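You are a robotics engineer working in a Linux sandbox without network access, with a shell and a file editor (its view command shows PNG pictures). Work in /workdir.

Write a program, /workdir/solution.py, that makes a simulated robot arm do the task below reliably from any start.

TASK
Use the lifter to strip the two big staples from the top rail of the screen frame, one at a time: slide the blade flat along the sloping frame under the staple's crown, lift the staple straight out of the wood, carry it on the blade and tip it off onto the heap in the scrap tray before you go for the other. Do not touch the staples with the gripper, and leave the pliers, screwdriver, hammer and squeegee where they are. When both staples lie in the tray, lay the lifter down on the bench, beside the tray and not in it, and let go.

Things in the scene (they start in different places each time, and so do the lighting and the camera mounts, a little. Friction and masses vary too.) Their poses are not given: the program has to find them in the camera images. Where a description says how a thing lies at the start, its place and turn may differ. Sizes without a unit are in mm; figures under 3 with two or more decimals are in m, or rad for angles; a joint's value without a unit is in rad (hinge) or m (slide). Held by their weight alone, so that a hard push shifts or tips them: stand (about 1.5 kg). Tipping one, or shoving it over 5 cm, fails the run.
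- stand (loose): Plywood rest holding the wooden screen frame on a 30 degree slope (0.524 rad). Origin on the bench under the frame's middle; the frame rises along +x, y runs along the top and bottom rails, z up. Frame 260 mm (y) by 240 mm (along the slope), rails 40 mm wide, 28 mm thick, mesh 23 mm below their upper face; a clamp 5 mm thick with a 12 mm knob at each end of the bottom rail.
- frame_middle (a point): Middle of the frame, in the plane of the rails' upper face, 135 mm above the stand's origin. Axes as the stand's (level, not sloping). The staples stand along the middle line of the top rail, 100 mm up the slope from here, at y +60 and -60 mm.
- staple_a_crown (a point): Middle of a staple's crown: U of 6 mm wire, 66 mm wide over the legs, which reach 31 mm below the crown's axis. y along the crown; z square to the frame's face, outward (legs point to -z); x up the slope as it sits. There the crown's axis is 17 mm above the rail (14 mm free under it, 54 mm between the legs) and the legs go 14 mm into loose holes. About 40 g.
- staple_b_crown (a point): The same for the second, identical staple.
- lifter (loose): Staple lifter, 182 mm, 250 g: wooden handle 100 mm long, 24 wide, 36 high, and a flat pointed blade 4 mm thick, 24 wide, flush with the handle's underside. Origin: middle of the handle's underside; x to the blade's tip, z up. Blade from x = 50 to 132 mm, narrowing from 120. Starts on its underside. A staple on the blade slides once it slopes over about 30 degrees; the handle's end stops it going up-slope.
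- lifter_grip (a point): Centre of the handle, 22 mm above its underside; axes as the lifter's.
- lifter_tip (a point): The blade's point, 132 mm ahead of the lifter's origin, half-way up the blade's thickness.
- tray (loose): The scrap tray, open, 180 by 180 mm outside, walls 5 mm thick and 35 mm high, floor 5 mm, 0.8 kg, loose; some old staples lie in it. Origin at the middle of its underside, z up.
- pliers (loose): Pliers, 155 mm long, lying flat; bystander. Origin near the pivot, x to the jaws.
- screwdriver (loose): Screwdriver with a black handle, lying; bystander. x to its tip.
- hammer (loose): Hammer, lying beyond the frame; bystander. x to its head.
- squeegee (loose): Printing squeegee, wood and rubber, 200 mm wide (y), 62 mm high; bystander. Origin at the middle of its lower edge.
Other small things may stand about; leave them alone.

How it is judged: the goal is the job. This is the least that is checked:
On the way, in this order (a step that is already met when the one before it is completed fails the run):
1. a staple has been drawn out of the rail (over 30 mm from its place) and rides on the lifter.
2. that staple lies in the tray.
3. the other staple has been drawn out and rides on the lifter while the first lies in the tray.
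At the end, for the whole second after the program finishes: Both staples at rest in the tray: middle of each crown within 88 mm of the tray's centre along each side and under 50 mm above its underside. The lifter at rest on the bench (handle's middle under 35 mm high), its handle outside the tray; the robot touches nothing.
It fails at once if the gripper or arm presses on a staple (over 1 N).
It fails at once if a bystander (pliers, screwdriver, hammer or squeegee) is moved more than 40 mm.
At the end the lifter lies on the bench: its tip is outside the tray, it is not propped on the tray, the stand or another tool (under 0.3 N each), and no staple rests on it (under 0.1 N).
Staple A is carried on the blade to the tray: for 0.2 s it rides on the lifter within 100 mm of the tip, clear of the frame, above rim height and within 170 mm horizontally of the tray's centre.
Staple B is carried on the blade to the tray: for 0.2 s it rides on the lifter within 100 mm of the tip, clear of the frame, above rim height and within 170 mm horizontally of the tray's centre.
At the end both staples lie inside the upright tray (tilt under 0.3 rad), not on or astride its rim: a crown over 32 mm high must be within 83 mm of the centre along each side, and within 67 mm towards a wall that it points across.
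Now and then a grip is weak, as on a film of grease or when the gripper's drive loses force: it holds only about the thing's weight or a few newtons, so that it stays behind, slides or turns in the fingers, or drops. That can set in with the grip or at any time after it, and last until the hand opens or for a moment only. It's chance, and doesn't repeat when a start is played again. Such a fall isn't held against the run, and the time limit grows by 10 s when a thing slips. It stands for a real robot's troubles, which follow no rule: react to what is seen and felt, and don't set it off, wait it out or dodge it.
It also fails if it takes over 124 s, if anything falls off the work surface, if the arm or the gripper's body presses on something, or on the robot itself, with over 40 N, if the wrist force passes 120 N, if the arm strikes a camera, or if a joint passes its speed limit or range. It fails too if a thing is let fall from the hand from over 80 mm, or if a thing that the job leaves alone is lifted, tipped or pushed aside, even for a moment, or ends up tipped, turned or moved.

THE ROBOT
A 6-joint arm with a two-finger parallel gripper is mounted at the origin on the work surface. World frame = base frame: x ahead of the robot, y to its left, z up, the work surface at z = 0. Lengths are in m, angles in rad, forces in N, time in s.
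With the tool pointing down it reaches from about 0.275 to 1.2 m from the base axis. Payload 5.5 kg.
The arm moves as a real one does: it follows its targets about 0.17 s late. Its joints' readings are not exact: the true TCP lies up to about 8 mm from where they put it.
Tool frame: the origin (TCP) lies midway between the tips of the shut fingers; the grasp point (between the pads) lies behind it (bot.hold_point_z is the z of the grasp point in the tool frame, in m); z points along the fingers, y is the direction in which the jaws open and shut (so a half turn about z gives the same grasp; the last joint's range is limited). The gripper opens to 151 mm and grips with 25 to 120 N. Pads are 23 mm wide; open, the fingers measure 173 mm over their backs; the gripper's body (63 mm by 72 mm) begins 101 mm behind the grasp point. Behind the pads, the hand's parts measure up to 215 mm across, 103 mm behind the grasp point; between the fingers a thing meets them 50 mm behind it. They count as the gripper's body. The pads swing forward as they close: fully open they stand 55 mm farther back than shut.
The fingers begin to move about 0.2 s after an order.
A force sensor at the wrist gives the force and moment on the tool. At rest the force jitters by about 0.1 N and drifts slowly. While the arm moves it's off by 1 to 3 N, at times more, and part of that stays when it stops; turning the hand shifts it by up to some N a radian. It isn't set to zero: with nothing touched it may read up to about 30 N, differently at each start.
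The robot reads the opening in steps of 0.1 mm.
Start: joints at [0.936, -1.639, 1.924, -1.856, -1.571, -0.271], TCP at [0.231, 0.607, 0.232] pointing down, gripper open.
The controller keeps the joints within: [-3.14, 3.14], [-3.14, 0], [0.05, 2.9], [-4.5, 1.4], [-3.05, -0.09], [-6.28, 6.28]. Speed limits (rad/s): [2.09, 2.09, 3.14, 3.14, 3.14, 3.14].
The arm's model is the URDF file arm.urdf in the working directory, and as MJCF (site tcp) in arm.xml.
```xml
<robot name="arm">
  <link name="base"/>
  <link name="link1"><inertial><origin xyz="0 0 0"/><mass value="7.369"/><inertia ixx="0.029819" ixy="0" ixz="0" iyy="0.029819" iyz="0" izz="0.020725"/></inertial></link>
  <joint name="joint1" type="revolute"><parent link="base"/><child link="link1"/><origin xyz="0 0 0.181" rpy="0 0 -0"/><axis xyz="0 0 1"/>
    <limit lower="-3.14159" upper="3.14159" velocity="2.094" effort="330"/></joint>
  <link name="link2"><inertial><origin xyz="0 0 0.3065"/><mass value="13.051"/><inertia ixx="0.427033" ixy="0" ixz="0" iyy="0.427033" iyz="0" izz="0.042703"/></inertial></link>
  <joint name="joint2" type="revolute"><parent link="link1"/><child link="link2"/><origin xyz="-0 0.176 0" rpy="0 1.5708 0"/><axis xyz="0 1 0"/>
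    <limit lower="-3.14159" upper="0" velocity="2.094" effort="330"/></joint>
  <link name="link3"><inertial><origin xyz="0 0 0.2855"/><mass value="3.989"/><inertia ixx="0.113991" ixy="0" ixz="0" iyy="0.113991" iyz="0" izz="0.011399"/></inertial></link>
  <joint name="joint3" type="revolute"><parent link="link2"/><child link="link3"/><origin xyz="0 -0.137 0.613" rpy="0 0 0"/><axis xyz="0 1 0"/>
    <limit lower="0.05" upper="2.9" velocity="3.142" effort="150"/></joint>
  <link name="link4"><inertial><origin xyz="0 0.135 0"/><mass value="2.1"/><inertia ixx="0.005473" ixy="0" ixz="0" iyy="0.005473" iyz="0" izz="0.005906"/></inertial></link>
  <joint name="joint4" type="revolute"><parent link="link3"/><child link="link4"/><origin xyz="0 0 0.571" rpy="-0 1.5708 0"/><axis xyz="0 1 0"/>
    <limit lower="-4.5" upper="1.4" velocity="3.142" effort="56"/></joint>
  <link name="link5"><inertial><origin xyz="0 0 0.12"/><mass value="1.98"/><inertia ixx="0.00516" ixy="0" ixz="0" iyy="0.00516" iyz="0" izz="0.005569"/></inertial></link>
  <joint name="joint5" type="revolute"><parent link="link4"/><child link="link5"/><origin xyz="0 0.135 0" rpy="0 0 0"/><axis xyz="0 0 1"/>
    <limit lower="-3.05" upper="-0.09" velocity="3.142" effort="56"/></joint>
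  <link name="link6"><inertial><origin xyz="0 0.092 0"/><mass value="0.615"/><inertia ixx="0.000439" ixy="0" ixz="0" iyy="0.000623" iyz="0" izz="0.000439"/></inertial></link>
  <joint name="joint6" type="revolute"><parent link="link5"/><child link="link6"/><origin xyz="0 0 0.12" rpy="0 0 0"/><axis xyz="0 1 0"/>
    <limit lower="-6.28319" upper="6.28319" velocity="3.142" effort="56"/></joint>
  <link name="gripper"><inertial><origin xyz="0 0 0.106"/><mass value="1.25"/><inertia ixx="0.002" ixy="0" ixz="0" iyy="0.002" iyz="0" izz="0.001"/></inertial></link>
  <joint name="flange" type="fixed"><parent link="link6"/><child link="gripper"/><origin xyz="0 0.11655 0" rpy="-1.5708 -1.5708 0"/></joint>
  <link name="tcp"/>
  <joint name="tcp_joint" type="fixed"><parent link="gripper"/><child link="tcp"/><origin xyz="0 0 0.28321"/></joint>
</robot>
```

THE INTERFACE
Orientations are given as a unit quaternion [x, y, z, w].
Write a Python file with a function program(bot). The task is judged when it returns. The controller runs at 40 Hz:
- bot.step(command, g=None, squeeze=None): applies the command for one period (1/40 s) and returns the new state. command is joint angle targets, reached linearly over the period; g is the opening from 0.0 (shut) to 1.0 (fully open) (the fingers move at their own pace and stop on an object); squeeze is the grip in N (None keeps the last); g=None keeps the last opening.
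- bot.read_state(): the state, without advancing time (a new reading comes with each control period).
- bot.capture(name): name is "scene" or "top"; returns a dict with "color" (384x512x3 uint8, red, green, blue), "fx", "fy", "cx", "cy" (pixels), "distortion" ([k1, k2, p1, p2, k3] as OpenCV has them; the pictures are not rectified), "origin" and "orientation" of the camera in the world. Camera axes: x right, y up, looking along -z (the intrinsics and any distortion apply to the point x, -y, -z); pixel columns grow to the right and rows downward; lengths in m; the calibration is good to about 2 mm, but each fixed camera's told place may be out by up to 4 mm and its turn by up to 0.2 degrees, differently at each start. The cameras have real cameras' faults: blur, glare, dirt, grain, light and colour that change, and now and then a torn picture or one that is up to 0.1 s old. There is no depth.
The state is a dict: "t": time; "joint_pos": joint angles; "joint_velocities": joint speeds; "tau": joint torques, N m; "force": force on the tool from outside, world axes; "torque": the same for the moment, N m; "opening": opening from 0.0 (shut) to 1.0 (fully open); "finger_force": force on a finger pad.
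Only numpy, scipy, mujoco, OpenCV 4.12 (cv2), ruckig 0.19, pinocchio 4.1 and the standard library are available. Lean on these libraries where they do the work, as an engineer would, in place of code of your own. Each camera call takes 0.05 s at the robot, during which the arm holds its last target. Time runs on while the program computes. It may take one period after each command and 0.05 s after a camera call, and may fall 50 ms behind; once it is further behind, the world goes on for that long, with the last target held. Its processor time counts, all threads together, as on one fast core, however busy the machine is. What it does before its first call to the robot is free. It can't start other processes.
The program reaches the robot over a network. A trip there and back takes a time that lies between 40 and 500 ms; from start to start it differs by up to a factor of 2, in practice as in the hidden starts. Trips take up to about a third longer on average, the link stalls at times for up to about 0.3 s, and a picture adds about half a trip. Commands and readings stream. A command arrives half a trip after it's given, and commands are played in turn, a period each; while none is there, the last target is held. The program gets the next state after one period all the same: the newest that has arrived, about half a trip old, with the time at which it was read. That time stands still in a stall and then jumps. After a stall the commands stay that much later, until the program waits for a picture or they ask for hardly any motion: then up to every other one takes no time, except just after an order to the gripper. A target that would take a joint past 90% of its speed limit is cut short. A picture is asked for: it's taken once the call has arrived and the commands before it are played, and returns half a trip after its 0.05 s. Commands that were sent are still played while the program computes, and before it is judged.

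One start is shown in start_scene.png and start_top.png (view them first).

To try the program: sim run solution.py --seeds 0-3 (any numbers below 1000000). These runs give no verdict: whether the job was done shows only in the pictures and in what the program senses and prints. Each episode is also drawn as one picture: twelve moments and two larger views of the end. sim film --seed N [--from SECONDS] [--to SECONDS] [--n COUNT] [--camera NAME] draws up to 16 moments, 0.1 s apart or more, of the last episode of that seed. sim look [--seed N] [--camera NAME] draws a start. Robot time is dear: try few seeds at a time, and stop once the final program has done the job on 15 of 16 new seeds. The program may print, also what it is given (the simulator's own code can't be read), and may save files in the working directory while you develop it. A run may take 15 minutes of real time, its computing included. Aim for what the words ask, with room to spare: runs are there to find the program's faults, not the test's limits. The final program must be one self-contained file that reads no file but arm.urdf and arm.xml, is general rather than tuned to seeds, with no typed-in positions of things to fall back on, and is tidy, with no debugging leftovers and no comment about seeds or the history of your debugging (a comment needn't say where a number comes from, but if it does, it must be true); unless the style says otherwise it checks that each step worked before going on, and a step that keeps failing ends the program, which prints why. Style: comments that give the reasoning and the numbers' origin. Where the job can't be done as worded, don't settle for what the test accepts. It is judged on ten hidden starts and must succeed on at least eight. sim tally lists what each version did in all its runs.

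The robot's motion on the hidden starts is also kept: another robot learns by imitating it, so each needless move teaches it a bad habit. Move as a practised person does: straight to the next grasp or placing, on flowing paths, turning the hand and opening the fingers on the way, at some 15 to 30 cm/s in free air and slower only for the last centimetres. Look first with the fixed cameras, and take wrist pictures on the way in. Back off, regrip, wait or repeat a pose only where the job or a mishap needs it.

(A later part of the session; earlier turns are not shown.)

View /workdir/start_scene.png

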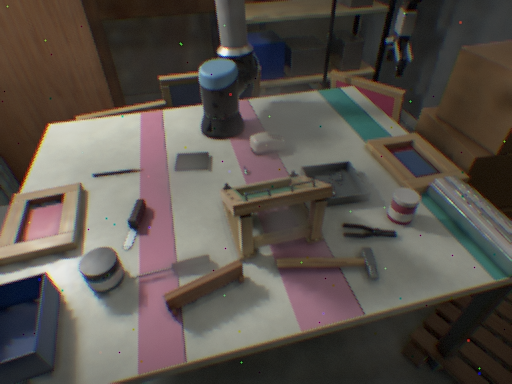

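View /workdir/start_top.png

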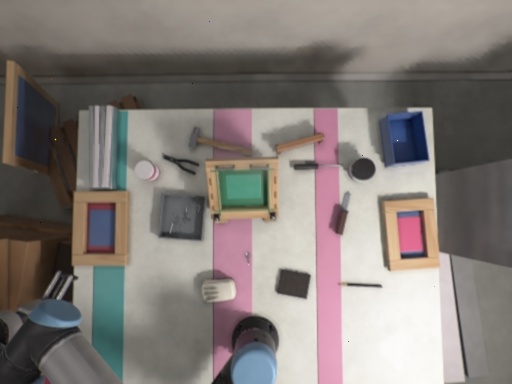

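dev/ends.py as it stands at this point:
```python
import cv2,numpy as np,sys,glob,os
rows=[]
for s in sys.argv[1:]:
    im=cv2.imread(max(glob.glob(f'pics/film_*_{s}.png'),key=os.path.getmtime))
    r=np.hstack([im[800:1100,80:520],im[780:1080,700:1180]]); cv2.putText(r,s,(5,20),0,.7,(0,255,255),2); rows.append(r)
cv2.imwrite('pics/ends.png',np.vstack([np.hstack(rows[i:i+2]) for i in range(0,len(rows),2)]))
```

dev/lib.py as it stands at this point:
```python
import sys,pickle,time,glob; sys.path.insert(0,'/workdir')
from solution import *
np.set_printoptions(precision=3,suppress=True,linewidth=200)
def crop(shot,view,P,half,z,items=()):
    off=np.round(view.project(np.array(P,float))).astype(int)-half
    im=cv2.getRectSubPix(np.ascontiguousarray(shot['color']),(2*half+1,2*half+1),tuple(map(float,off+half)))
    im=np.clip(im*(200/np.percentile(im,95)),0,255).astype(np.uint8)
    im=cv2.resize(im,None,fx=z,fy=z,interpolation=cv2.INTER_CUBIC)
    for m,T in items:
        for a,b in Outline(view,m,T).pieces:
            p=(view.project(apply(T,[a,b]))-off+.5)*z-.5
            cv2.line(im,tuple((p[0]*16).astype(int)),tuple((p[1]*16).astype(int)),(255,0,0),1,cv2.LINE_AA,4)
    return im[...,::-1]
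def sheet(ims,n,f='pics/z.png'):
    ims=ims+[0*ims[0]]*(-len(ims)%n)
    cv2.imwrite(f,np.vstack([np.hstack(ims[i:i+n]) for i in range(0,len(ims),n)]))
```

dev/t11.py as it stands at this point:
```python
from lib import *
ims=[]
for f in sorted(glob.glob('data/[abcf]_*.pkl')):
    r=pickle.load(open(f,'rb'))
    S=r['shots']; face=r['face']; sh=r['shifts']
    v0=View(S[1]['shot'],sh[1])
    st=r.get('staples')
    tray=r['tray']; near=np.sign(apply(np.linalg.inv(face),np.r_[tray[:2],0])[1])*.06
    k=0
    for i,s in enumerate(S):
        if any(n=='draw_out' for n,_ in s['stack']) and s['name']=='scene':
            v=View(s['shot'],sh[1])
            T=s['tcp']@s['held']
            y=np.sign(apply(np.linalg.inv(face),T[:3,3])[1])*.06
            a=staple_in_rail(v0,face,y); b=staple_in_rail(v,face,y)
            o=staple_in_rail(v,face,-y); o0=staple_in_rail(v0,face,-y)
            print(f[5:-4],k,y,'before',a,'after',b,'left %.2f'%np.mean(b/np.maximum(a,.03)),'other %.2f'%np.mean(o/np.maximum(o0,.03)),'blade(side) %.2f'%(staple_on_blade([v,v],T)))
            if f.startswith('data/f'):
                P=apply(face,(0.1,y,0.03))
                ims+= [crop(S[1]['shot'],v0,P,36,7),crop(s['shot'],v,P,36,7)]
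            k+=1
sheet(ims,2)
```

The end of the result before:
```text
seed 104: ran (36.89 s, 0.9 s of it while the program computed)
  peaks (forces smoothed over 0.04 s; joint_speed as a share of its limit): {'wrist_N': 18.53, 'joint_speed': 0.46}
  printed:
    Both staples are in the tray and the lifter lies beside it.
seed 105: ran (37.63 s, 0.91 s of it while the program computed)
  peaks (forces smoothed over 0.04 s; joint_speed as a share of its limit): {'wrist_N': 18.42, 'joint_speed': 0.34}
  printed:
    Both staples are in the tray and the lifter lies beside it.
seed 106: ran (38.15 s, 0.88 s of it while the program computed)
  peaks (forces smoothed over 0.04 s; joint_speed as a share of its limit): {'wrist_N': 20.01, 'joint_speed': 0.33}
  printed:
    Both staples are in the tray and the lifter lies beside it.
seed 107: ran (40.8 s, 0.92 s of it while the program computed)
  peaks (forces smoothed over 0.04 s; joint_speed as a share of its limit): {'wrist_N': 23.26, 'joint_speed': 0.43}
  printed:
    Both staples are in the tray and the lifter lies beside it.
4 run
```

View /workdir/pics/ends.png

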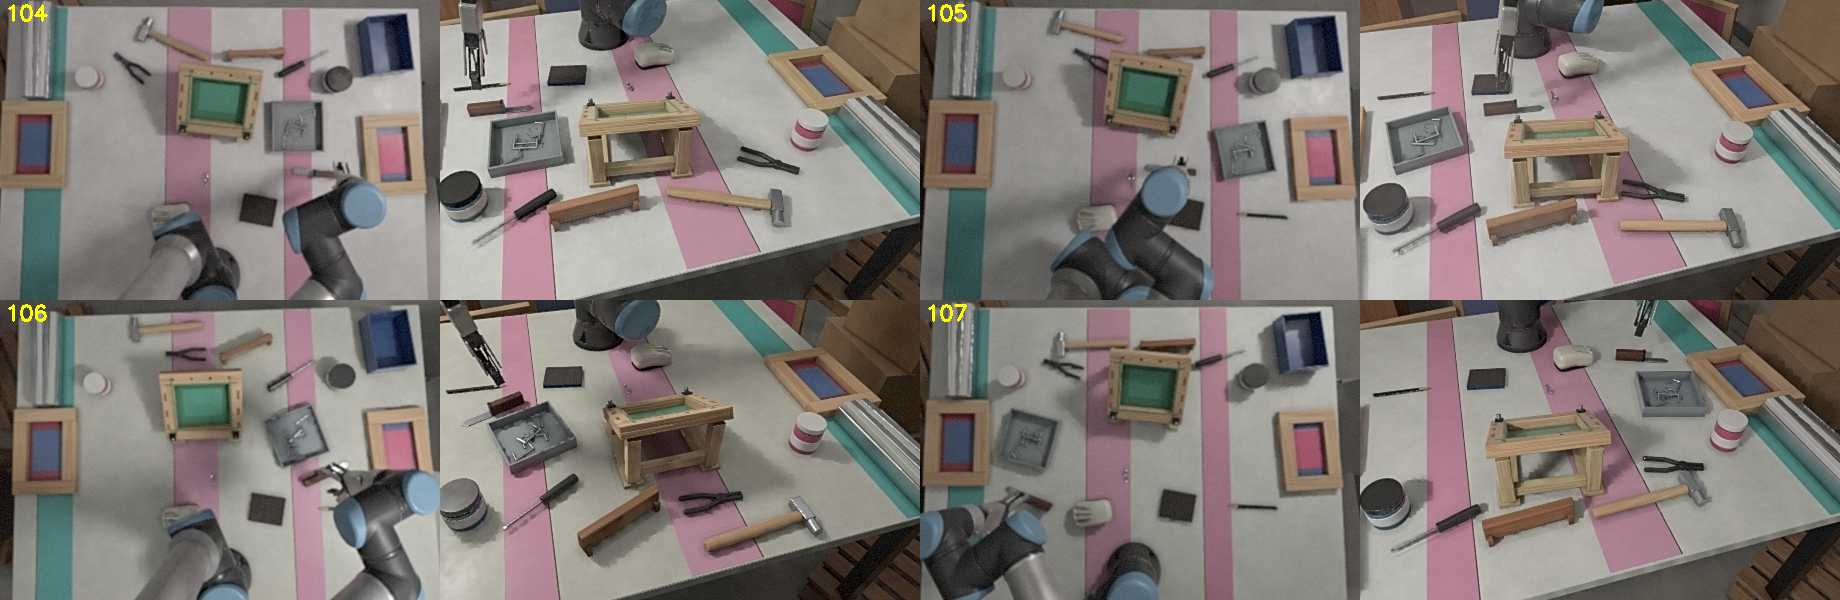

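```bash
cd /workdir && sim run solution.py --seeds 108-111 | grep -v drawn; python dev/ends.py 108 109 110 111
```

View /workdir/pics/ends.png

```text
seed 108: ran (37.03 s, 0.91 s of it while the program computed)
  peaks (forces smoothed over 0.04 s; joint_speed as a share of its limit): {'wrist_N': 21.88, 'joint_speed': 0.35}
  printed:
    Both staples are in the tray and the lifter lies beside it.
seed 109: ran (45.98 s, 3.0 s of it while the program computed)
  peaks (forces smoothed over 0.04 s; joint_speed as a share of its limit): {'wrist_N': 18.11, 'joint_speed': 0.34}
  printed:
    6.0 s: the lifter left the fingers
    Both staples are in the tray and the lifter lies beside it.
seed 110: ran (37.99 s, 0.95 s of it while the program computed)
  peaks (forces smoothed over 0.04 s; joint_speed as a share of its limit): {'wrist_N': 23.69, 'joint_speed': 0.46}
  printed:
    Both staples are in the tray and the lifter lies beside it.
seed 111: ran (39.65 s, 0.92 s of it while the program computed)
  peaks (forces smoothed over 0.04 s; joint_speed as a share of its limit): {'wrist_N': 19.03, 'joint_speed': 0.38}
  printed:
    Both staples are in the tray and the lifter lies beside it.
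4 run
```

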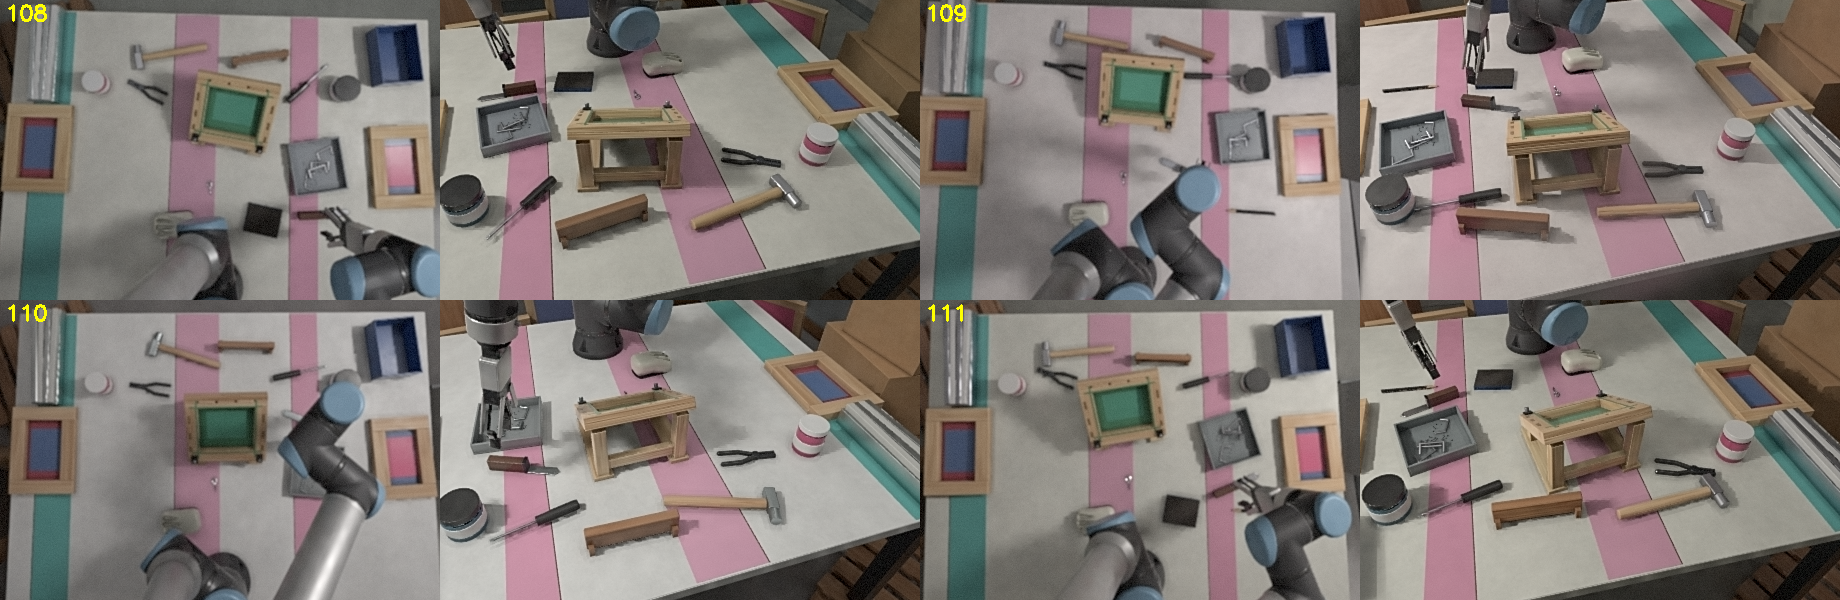

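```bash
cd /workdir && python - <<'E'
import cv2,numpy as np,glob,os
L=lambda s:cv2.imread(max(glob.glob(f'pics/film_*_{s}.png'),key=os.path.getmtime))
z=lambda im,k:cv2.resize(im,None,fx=k,fy=k,interpolation=cv2.INTER_CUBIC)
a=L(108);b=L(109);c=L(100)
r1=np.hstack([z(a[70:145,30:130],6),z(a[675+140:675+290,660:860],3)])
r2=np.hstack([z(c[70:145,30:130],6),z(c[675+140:675+290,660:860],3)])
r3=np.hstack([z(b[675+190:675+290,700:833],4.5)[:450,:598],z(b[675+210:675+310,340:473],4.5)[:450,:598]]); r3=np.pad(r3,((0,0),(0,1200-r3.shape[1]),(0,0)))
cv2.imwrite('pics/z.png',np.vstack([r1,r2,r3]))
E
```

View /workdir/pics/z.png

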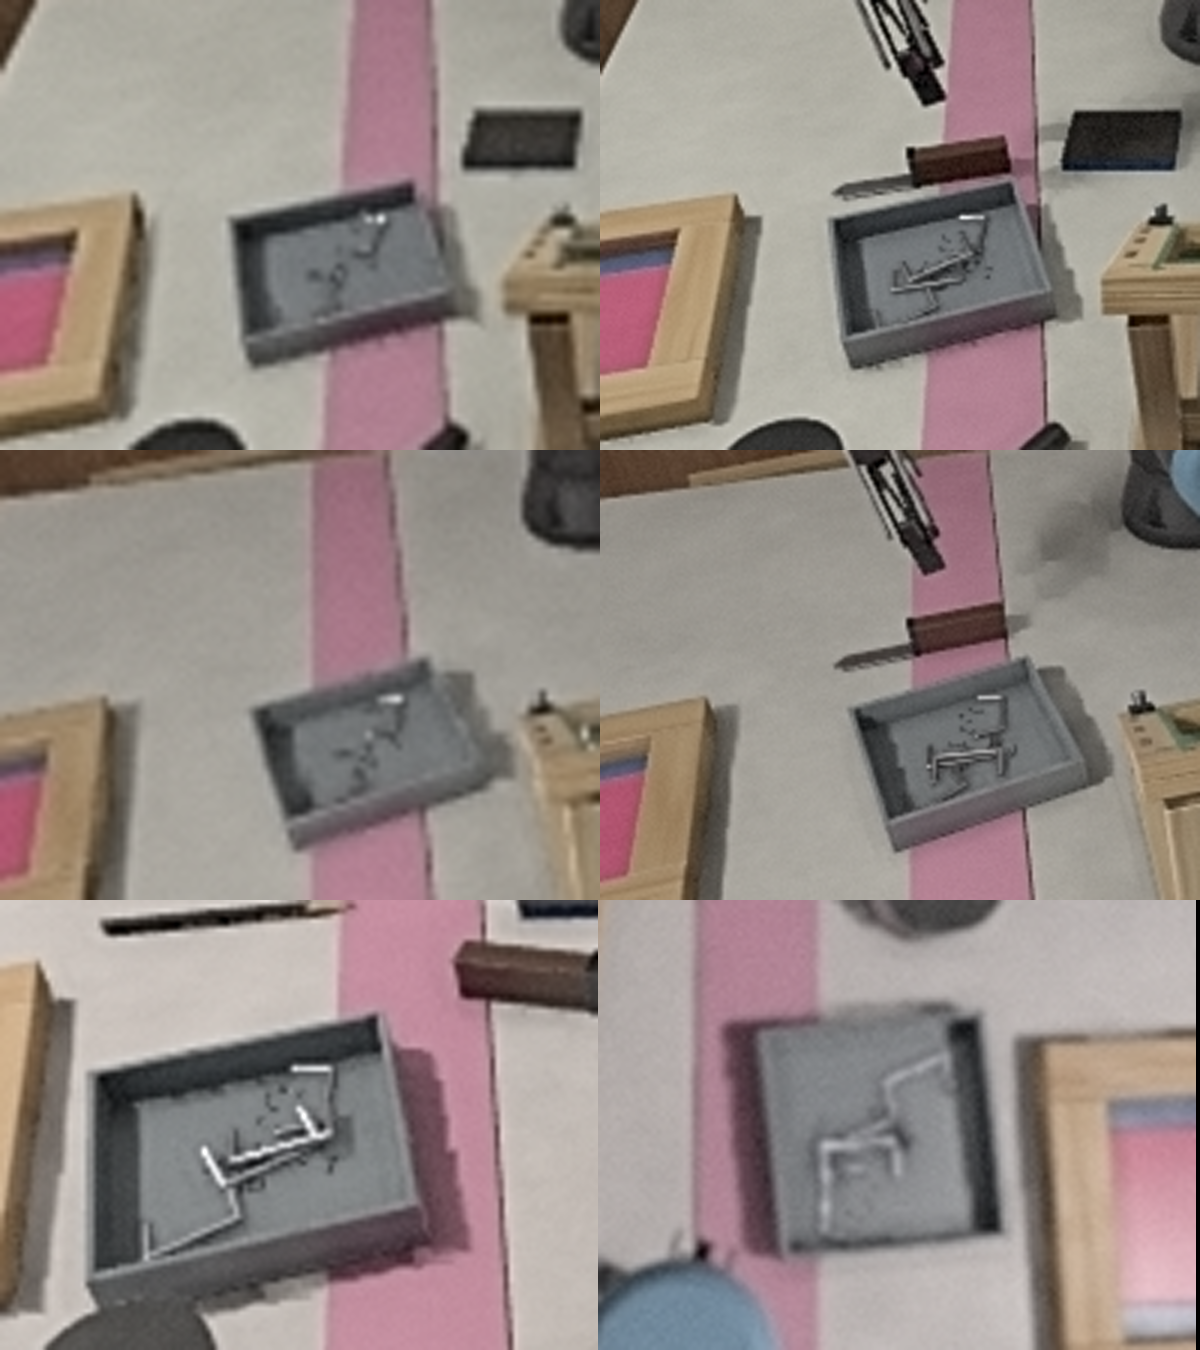

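```bash
cd /workdir && sim run solution.py --seeds 112-115 | grep -v drawn; python dev/ends.py 112 113 114 115
```

View /workdir/pics/ends.png

```text
seed 112: ran (35.03 s, 0.88 s of it while the program computed)
  peaks (forces smoothed over 0.04 s; joint_speed as a share of its limit): {'wrist_N': 18.99, 'joint_speed': 0.36}
  printed:
    Both staples are in the tray and the lifter lies beside it.
seed 113: ran (39.31 s, 0.96 s of it while the program computed)
  peaks (forces smoothed over 0.04 s; joint_speed as a share of its limit): {'wrist_N': 20.07, 'joint_speed': 0.5}
  printed:
    Both staples are in the tray and the lifter lies beside it.
seed 114: ran (40.71 s, 0.94 s of it while the program computed)
  peaks (forces smoothed over 0.04 s; joint_speed as a share of its limit): {'wrist_N': 18.14, 'joint_speed': 0.48}
  printed:
    Both staples are in the tray and the lifter lies beside it.
seed 115: ran (38.46 s, 0.95 s of it while the program computed)
  peaks (forces smoothed over 0.04 s; joint_speed as a share of its limit): {'wrist_N': 20.14, 'joint_speed': 0.39}
  printed:
    Both staples are in the tray and the lifter lies beside it.
4 run
```

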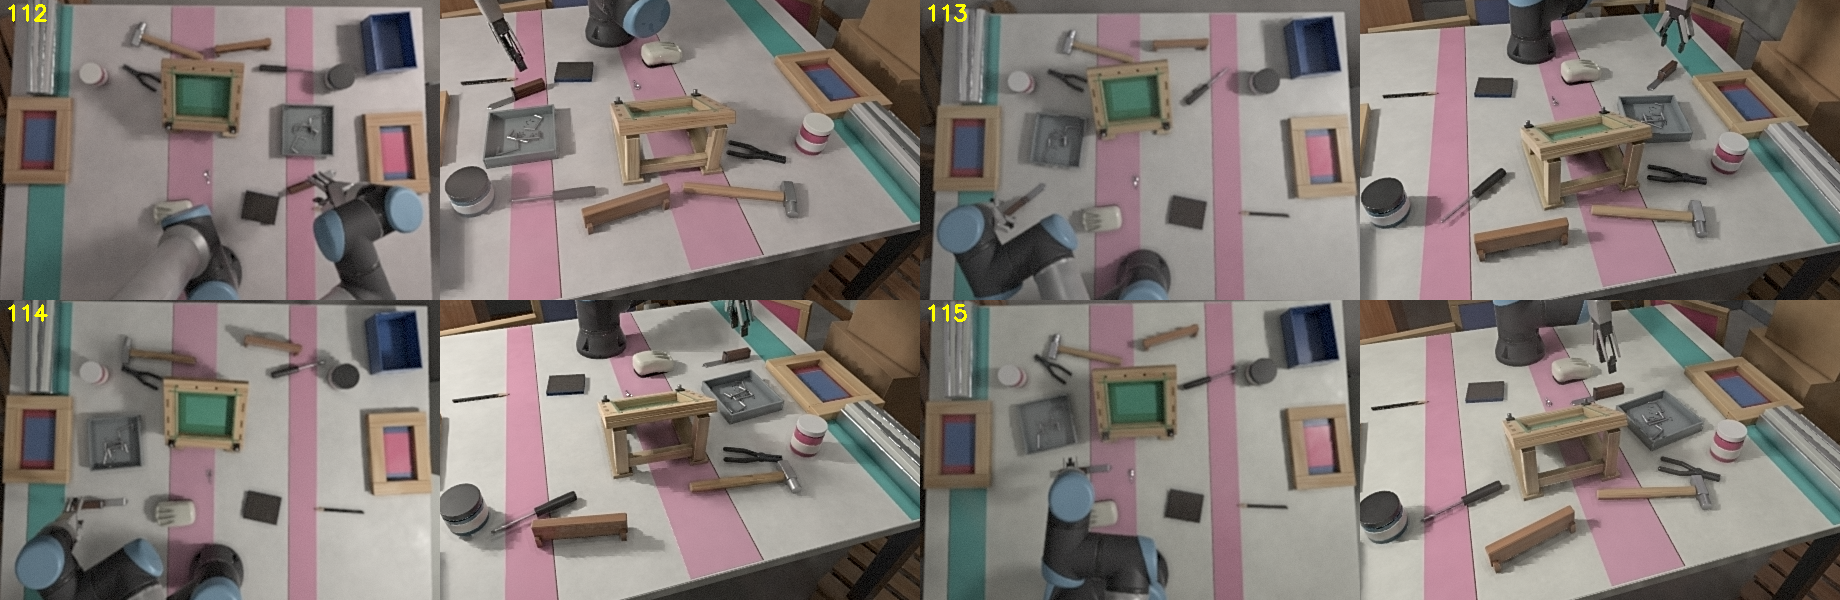

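```bash
cd /workdir && sim run solution.py --seeds 116-119 | grep -v drawn; python dev/ends.py 116 117 118 119; sim tally | tail -30; grep -n -i -E "seed|debug|mark\(|pickle|open\(" solution.py
```

View /workdir/pics/ends.png

```text
seed 116: ran (39.83 s, 2.33 s of it while the program computed)
  peaks (forces smoothed over 0.04 s; joint_speed as a share of its limit): {'wrist_N': 20.2, 'joint_speed': 0.39}
  printed:
    Both staples are in the tray and the lifter lies beside it.
seed 117: ran (39.13 s, 0.96 s of it while the program computed)
  peaks (forces smoothed over 0.04 s; joint_speed as a share of its limit): {'wrist_N': 21.42, 'joint_speed': 0.46}
  printed:
    Both staples are in the tray and the lifter lies beside it.
seed 118: ran (36.48 s, 0.94 s of it while the program computed)
  peaks (forces smoothed over 0.04 s; joint_speed as a share of its limit): {'wrist_N': 20.32, 'joint_speed': 0.37}
  printed:
    Both staples are in the tray and the lifter lies beside it.
seed 119: ran (37.65 s, 1.01 s of it while the program computed)
  peaks (forces smoothed over 0.04 s; joint_speed as a share of its limit): {'wrist_N': 19.82, 'joint_speed': 0.35}
  printed:
    Both staples are in the tray and the lifter lies beside it.
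4 run
versions 1-1: 2 runs
version 2, dev/cap.py: 10 runs, on seeds 2-11; peak wrist force 0 N, highest fall 0 mm, largest shift of a thing to be left alone 0 mm
version 3, dev/run1.py: 1 runs, on seeds 5; peak wrist force 19 N, highest fall 29 mm, largest shift of a thing to be left alone 0 mm
version 4, dev/run_a.py: 4 runs, on seeds 0-3; peak wrist force 106 N, highest fall 28 mm, largest shift of a thing to be left alone 8 mm
version 5, dev/run_b.py: 4 runs, on seeds 6-9; peak wrist force 22 N, highest fall 34 mm, largest shift of a thing to be left alone 2 mm
version 6, dev/run_c.py: 8 runs, on seeds 12-19; peak wrist force 126 N, highest fall 38 mm, largest shift of a thing to be left alone 12 mm
version 7, dev/run_m.py: 4 runs, on seeds 12-15; peak wrist force 40 N, highest fall 80 mm, largest shift of a thing to be left alone 4 mm
version 8, dev/run_m.py: 3 runs, on seeds 13-15; peak wrist force 57 N, highest fall 80 mm, largest shift of a thing to be left alone 1 mm
version 9, dev/run_m.py: 5 runs, on seeds 12-16; peak wrist force 126 N, highest fall 92 mm, largest shift of a thing to be left alone 45 mm
version 10, dev/run_m.py: 5 runs, on seeds 12-16; peak wrist force 60 N, highest fall 40 mm, largest shift of a thing to be left alone 5 mm
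version 11, solution.py: 4 runs, on seeds 100-103; peak wrist force 25 N, highest fall 44 mm, largest shift of a thing to be left alone 12 mm
version 12, dev/run_f.py: 1 runs, on seeds 103; peak wrist force 21 N, highest fall 36 mm, largest shift of a thing to be left alone 2 mm
version 13, solution.py as it stands: 16 runs, on seeds 104-119; peak wrist force 24 N, highest fall 42 mm, largest shift of a thing to be left alone 9 mm
```

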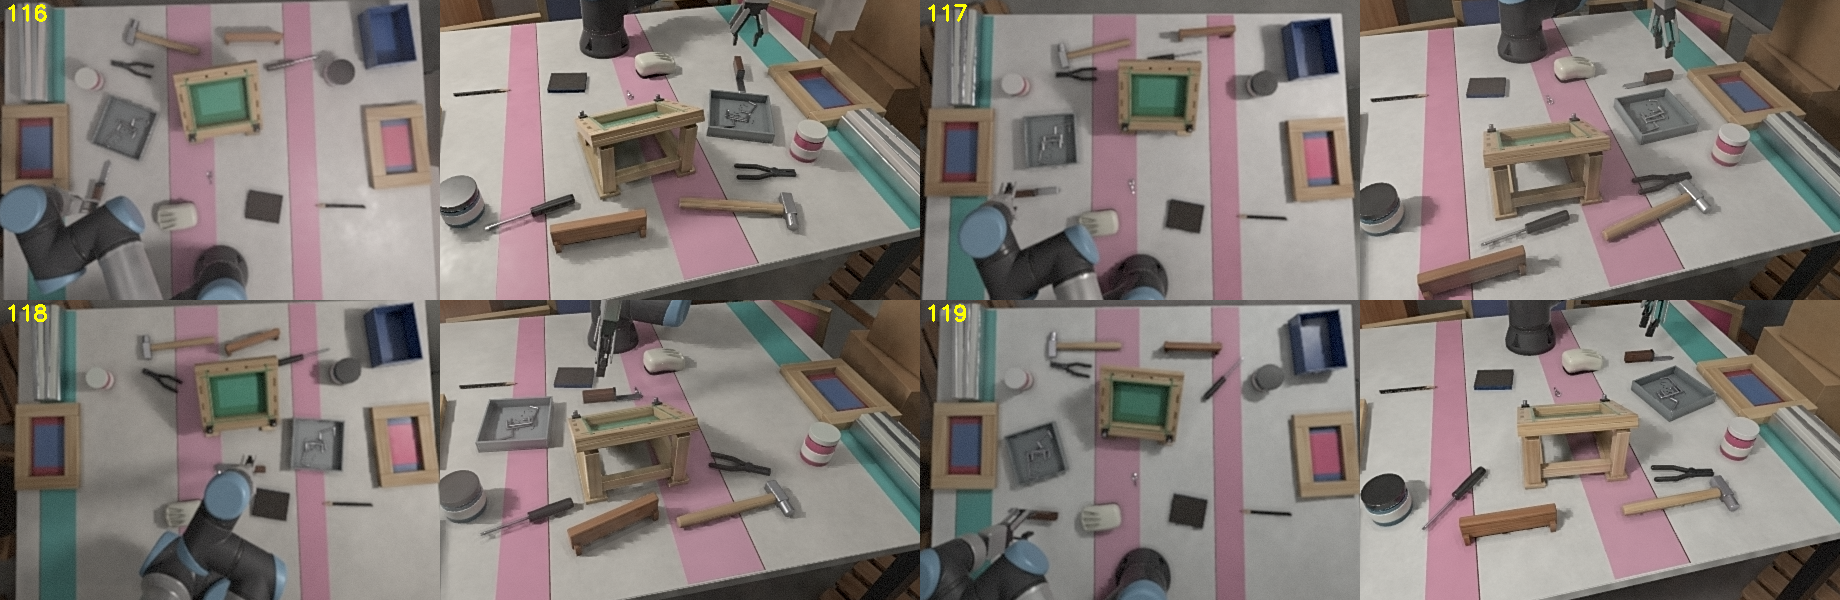

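```bash
cd /workdir && sim tally --help 2>&1 | head; cat > dev/t13.py <<'E'
from lib import *
for f in sorted(glob.glob('data/[abcf]_*.pkl')):
    r=pickle.load(open(f,'rb')); S=r['shots']
    out=[]
    tops=[s for s in S if s['name']=='top']; sides=[s for s in S if s['name']=='scene']
    st,_,sh=find_stand(View(S[0]['shot']),View(S[1]['shot'])); 
    for t in tops:
        v=View(t['shot'],sh[0]); o=Outline(v,FRAME,flat(st)@FACE,t['tcp'])
        x,s=maximise(lambda X,r:o.score(flat(X)@FACE,r),around(st,span(.014,.002),span(.014,.002),span(.08,.02)),(.002,.002,.01))
        out.append('%.0fs %s'%(t['t'],np.round((x-st)*[1e3,1e3,57],1)))
    print(f[5:-4],*out)
E
python dev/t13.py; sim film --seed 104 --from 0 --to 36.8 --n 2 --camera top
```

```text
usage: sim tally [-h] [program]

positional arguments:
  program

options:
  -h, --help  show this help message and exit
a_489911 0s [ 0.1  0.2 -0.1] 9s [ 0.2  0.2 -0.2] 15s [ 0.5  0.5 -0.2] 22s [ 0.9 -3.  -0.6] 27s [ 1.4 -0.9 -0.1] 33s [ 1.5 -0.3  0. ] 37s [ 1.5 -0.4 -0. ]
a_499587 0s [-0.  -0.2  0.2] 8s [ 0.6 -0.4  0.4] 13s [ 3.  -0.   0.6] 20s [ 2.3 -0.6  0.9] 25s [ 3.6 -0.5  0.6] 32s [ 4.3 -0.8  0. ] 37s [ 4.1 -0.9  0.1]
a_504943 0s [ 0.2  0.2 -0.4] 7s [-0.5  0.3 -0.2] 14s [4.7 2.9 0.9] 21s [4.8 1.5 1.1] 26s [7.2 2.  0.8] 34s [7.4 1.8 0.8] 38s [7.5 1.8 0.8]
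a_512849 0s [ 0.3  0.2 -0.5] 9s [-0.1  0.5 -0.4] 14s [ 1.7 -0.8 -0.3] 21s [ 1.3 -0.9 -0.2] 26s [ 2.9 -1.1 -0.4] 33s [ 3.  -1.8 -0.3] 36s [ 2.7 -1.9 -0.1]
b_487210 0s [-0.   0.1 -0.4] 9s [ 0.1  0.  -0.4] 14s [-0.5  0.9 -0.3] 21s [ 0.2  0.2 -0.3] 27s [-1.8  0.7 -0.2] 34s [-2.   0.1 -0.1]
b_497972 0s [-0.  -0.   0.1] 7s [ 0.2  0.2 -0.1] 12s [ 0.1 -0.4 -0.1] 20s [ 0.2  0.6 -0.4] 26s [ 0.   0.2 -0.5] 34s [ 0.1  0.1 -0.2]
b_520869 0s [-0.1  0.1 -0.2] 9s [-2.9 -0.1  0.1] 15s [-3.2  0.4  0.3] 23s [-3.   0.2  0.5] 28s [-3.1  0.2  0.4] 35s [-0.4  0.2 -0.2]
b_526877 0s [ 0.1 -0.   0.1] 7s [-0.   0.2 -0.1] 13s [ 0.3 -0.   0.1] 21s [-0.1  0.1 -0.1] 27s [-0.2  1.  -0.6] 35s [-0.2  0.1 -0.2]
c_495193 0s [ 0.1  0.1 -0.2] 9s [ 0.   0.1 -0.1] 21s [-0.3  0.4 -0.1] 32s [-0.1  0.  -0.2]
c_501249 0s [-0.  -0.1 -0.1]
c_508973 0s [-0.3 -0.3  0.2] 10s [0.3 0.6 0. ] 21s [-0.4  0.1  0.1] 33s [-0.2 -0.2  0.2]
c_509514 0s [ 0.  0. -0.] 10s [ 0.2  0.4 -0.1] 22s [-0.   0.2 -0.1] 35s [-0.   0.1  0. ]
c_520321 0s [-0.1 -0.1 -0. ] 10s [ 0.4 -0.  -0.2] 22s [-0.  -0.1  0.1] 34s [-0.2  0.   0.1]
c_521450 0s [-0.2 -0.2  0.5] 8s [-0.8 -0.1  0.4] 20s [-0.9  0.5  0.1] 33s [-0.6 -0.1  0.4]
c_523189 0s [ 0.1 -0.  -0.1] 7s [ 0.4 -0.2 -0.1] 19s [ 0.5  0.2 -0.3] 30s [ 0.3 -0.  -0.2]
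c_528035 0s [ 0.4  0.2 -0. ] 0s [ 0.2  0.1 -0.1] 0s [ 0.5  0.1 -0.1] 12s [4.1 0.9 0.1] 23s [4.5 0.9 0.5] 35s [-0.3  0.1 -0.1]
f_510121 0s [-0.  -0.1 -0.1] 11s [-0.1 -0.1 -0.1] 19s [-0.5 -0.2  0. ] 30s [-0.4  0.   0.1] 36s [-0.3 -0.1 -0.1] 42s [-0.3 -0.3 -0.1]
picture: /workdir/pics/part_5_104.png
```

```bash
cd /workdir && python -c "
import cv2;print(cv2.imread('pics/part_5_104.png').shape)"; sim film --help; python - <<'E'
import sys; sys.path.insert(0,'dev')
from lib import *
ims=[]
for f in sorted(glob.glob('data/c_*.pkl')):
    r=pickle.load(open(f,'rb')); S=[s for s in r['shots'] if s['name']=='top']
    a,b=[cv2.GaussianBlur(s['shot']['color'].astype(np.float32).mean(2),(0,0),.7) for s in (S[0],S[-1])]
    a/=np.median(a[120:330,100:400]); b/=np.median(b[120:330,100:400])
    ims.append(cv2.resize(np.clip(np.dstack([a,a,b])*170,0,255).astype(np.uint8)[100:330,90:420],None,fx=1.9,fy=1.9))
sheet(ims,3)
E
```

View /workdir/pics/z.png

```text
(450, 1200, 3)
usage: sim film [-h] [--seed SEED] [--from START] [--to STOP] [--n N]
                [--camera CAMERA]

options:
  -h, --help       show this help message and exit
  --seed SEED
  --from START
  --to STOP
  --n N
  --camera CAMERA
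```

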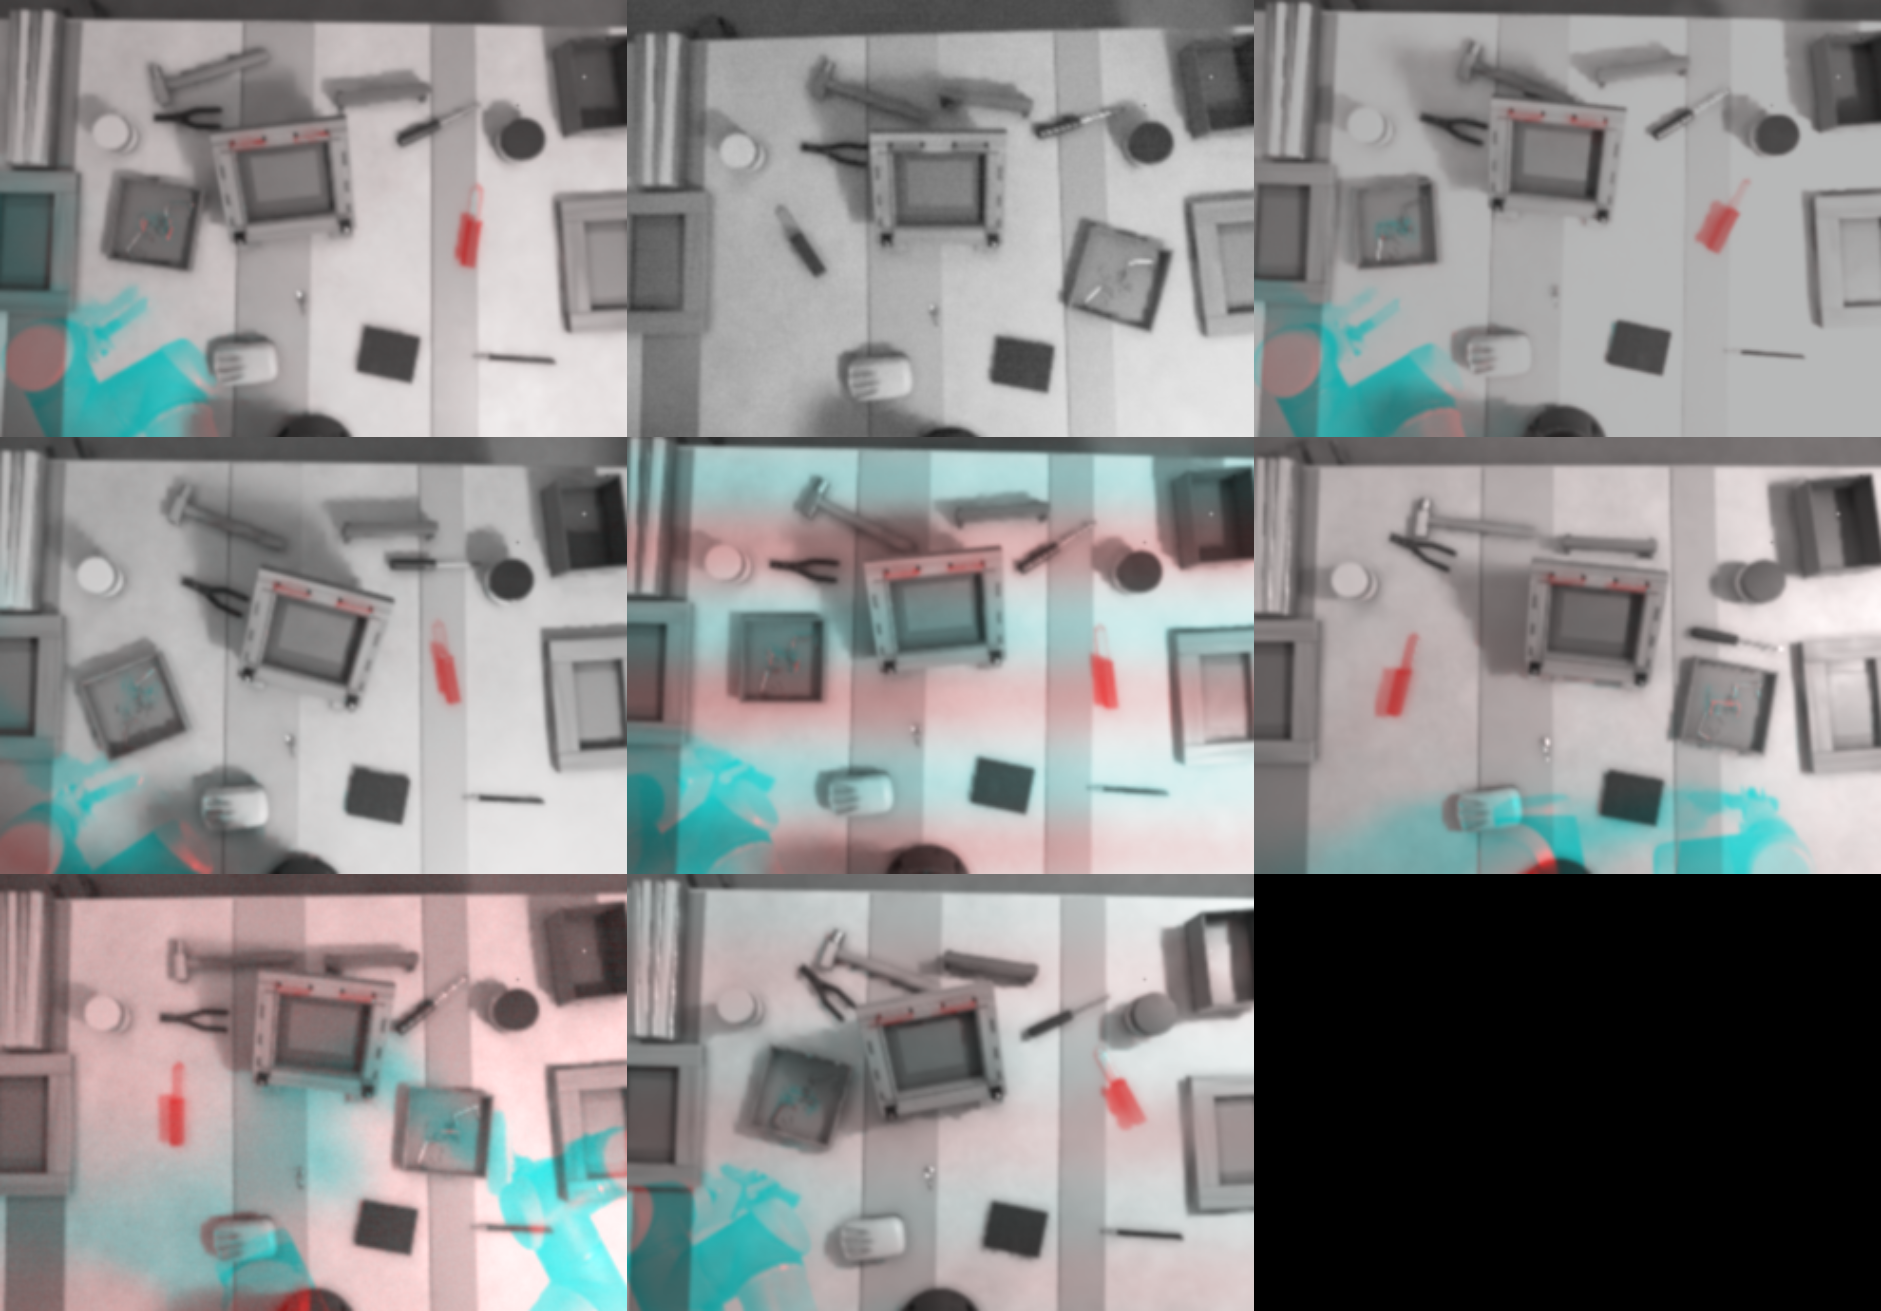

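```bash
cd /workdir && mkdir -p pics/fl && for s in $(seq 100 119); do for c in top scene; do p=$(sim film --seed $s --from 0 --to 200 --n 2 --camera $c | sed 's/picture: //'); cp $p pics/fl/${c}_$s.png; done; done; python - <<'E'
import cv2,numpy as np
for c,(y0,y1,x0,x1) in (('top',(120,400,90,500)),('scene',(110,400,60,520))):
  for g in (0,1):
    ims=[]
    for s in range(100+10*g,110+10*g):
        im=cv2.imread(f'pics/fl/{c}_{s}.png').astype(np.float32).mean(2)
        a,b=[cv2.GaussianBlur(x,(0,0),.7) for x in (im[:,:600],im[:,600:])]
        d=np.log((b+8)/(a+8)); d-=cv2.medianBlur(np.clip(128+100*d,0,255).astype(np.uint8),31)/100.-1.28
        o=np.dstack([a*.5+60]*3); o[...,2]+=400*np.maximum(d,0); o[...,0]+=400*np.maximum(-d,0)
        o=np.clip(o,0,255).astype(np.uint8)[y0:y1,x0:x1].copy(); cv2.putText(o,str(s),(5,20),0,.7,(0,255,255),2); ims.append(o)
    ims+=[0*o]*2
    cv2.imwrite(f'pics/d_{c}{g}.png',np.vstack([np.hstack(ims[i:i+4]) for i in (0,4,8)]))
E
```

View /workdir/pics/d_scene0.png

View /workdir/pics/d_scene1.png

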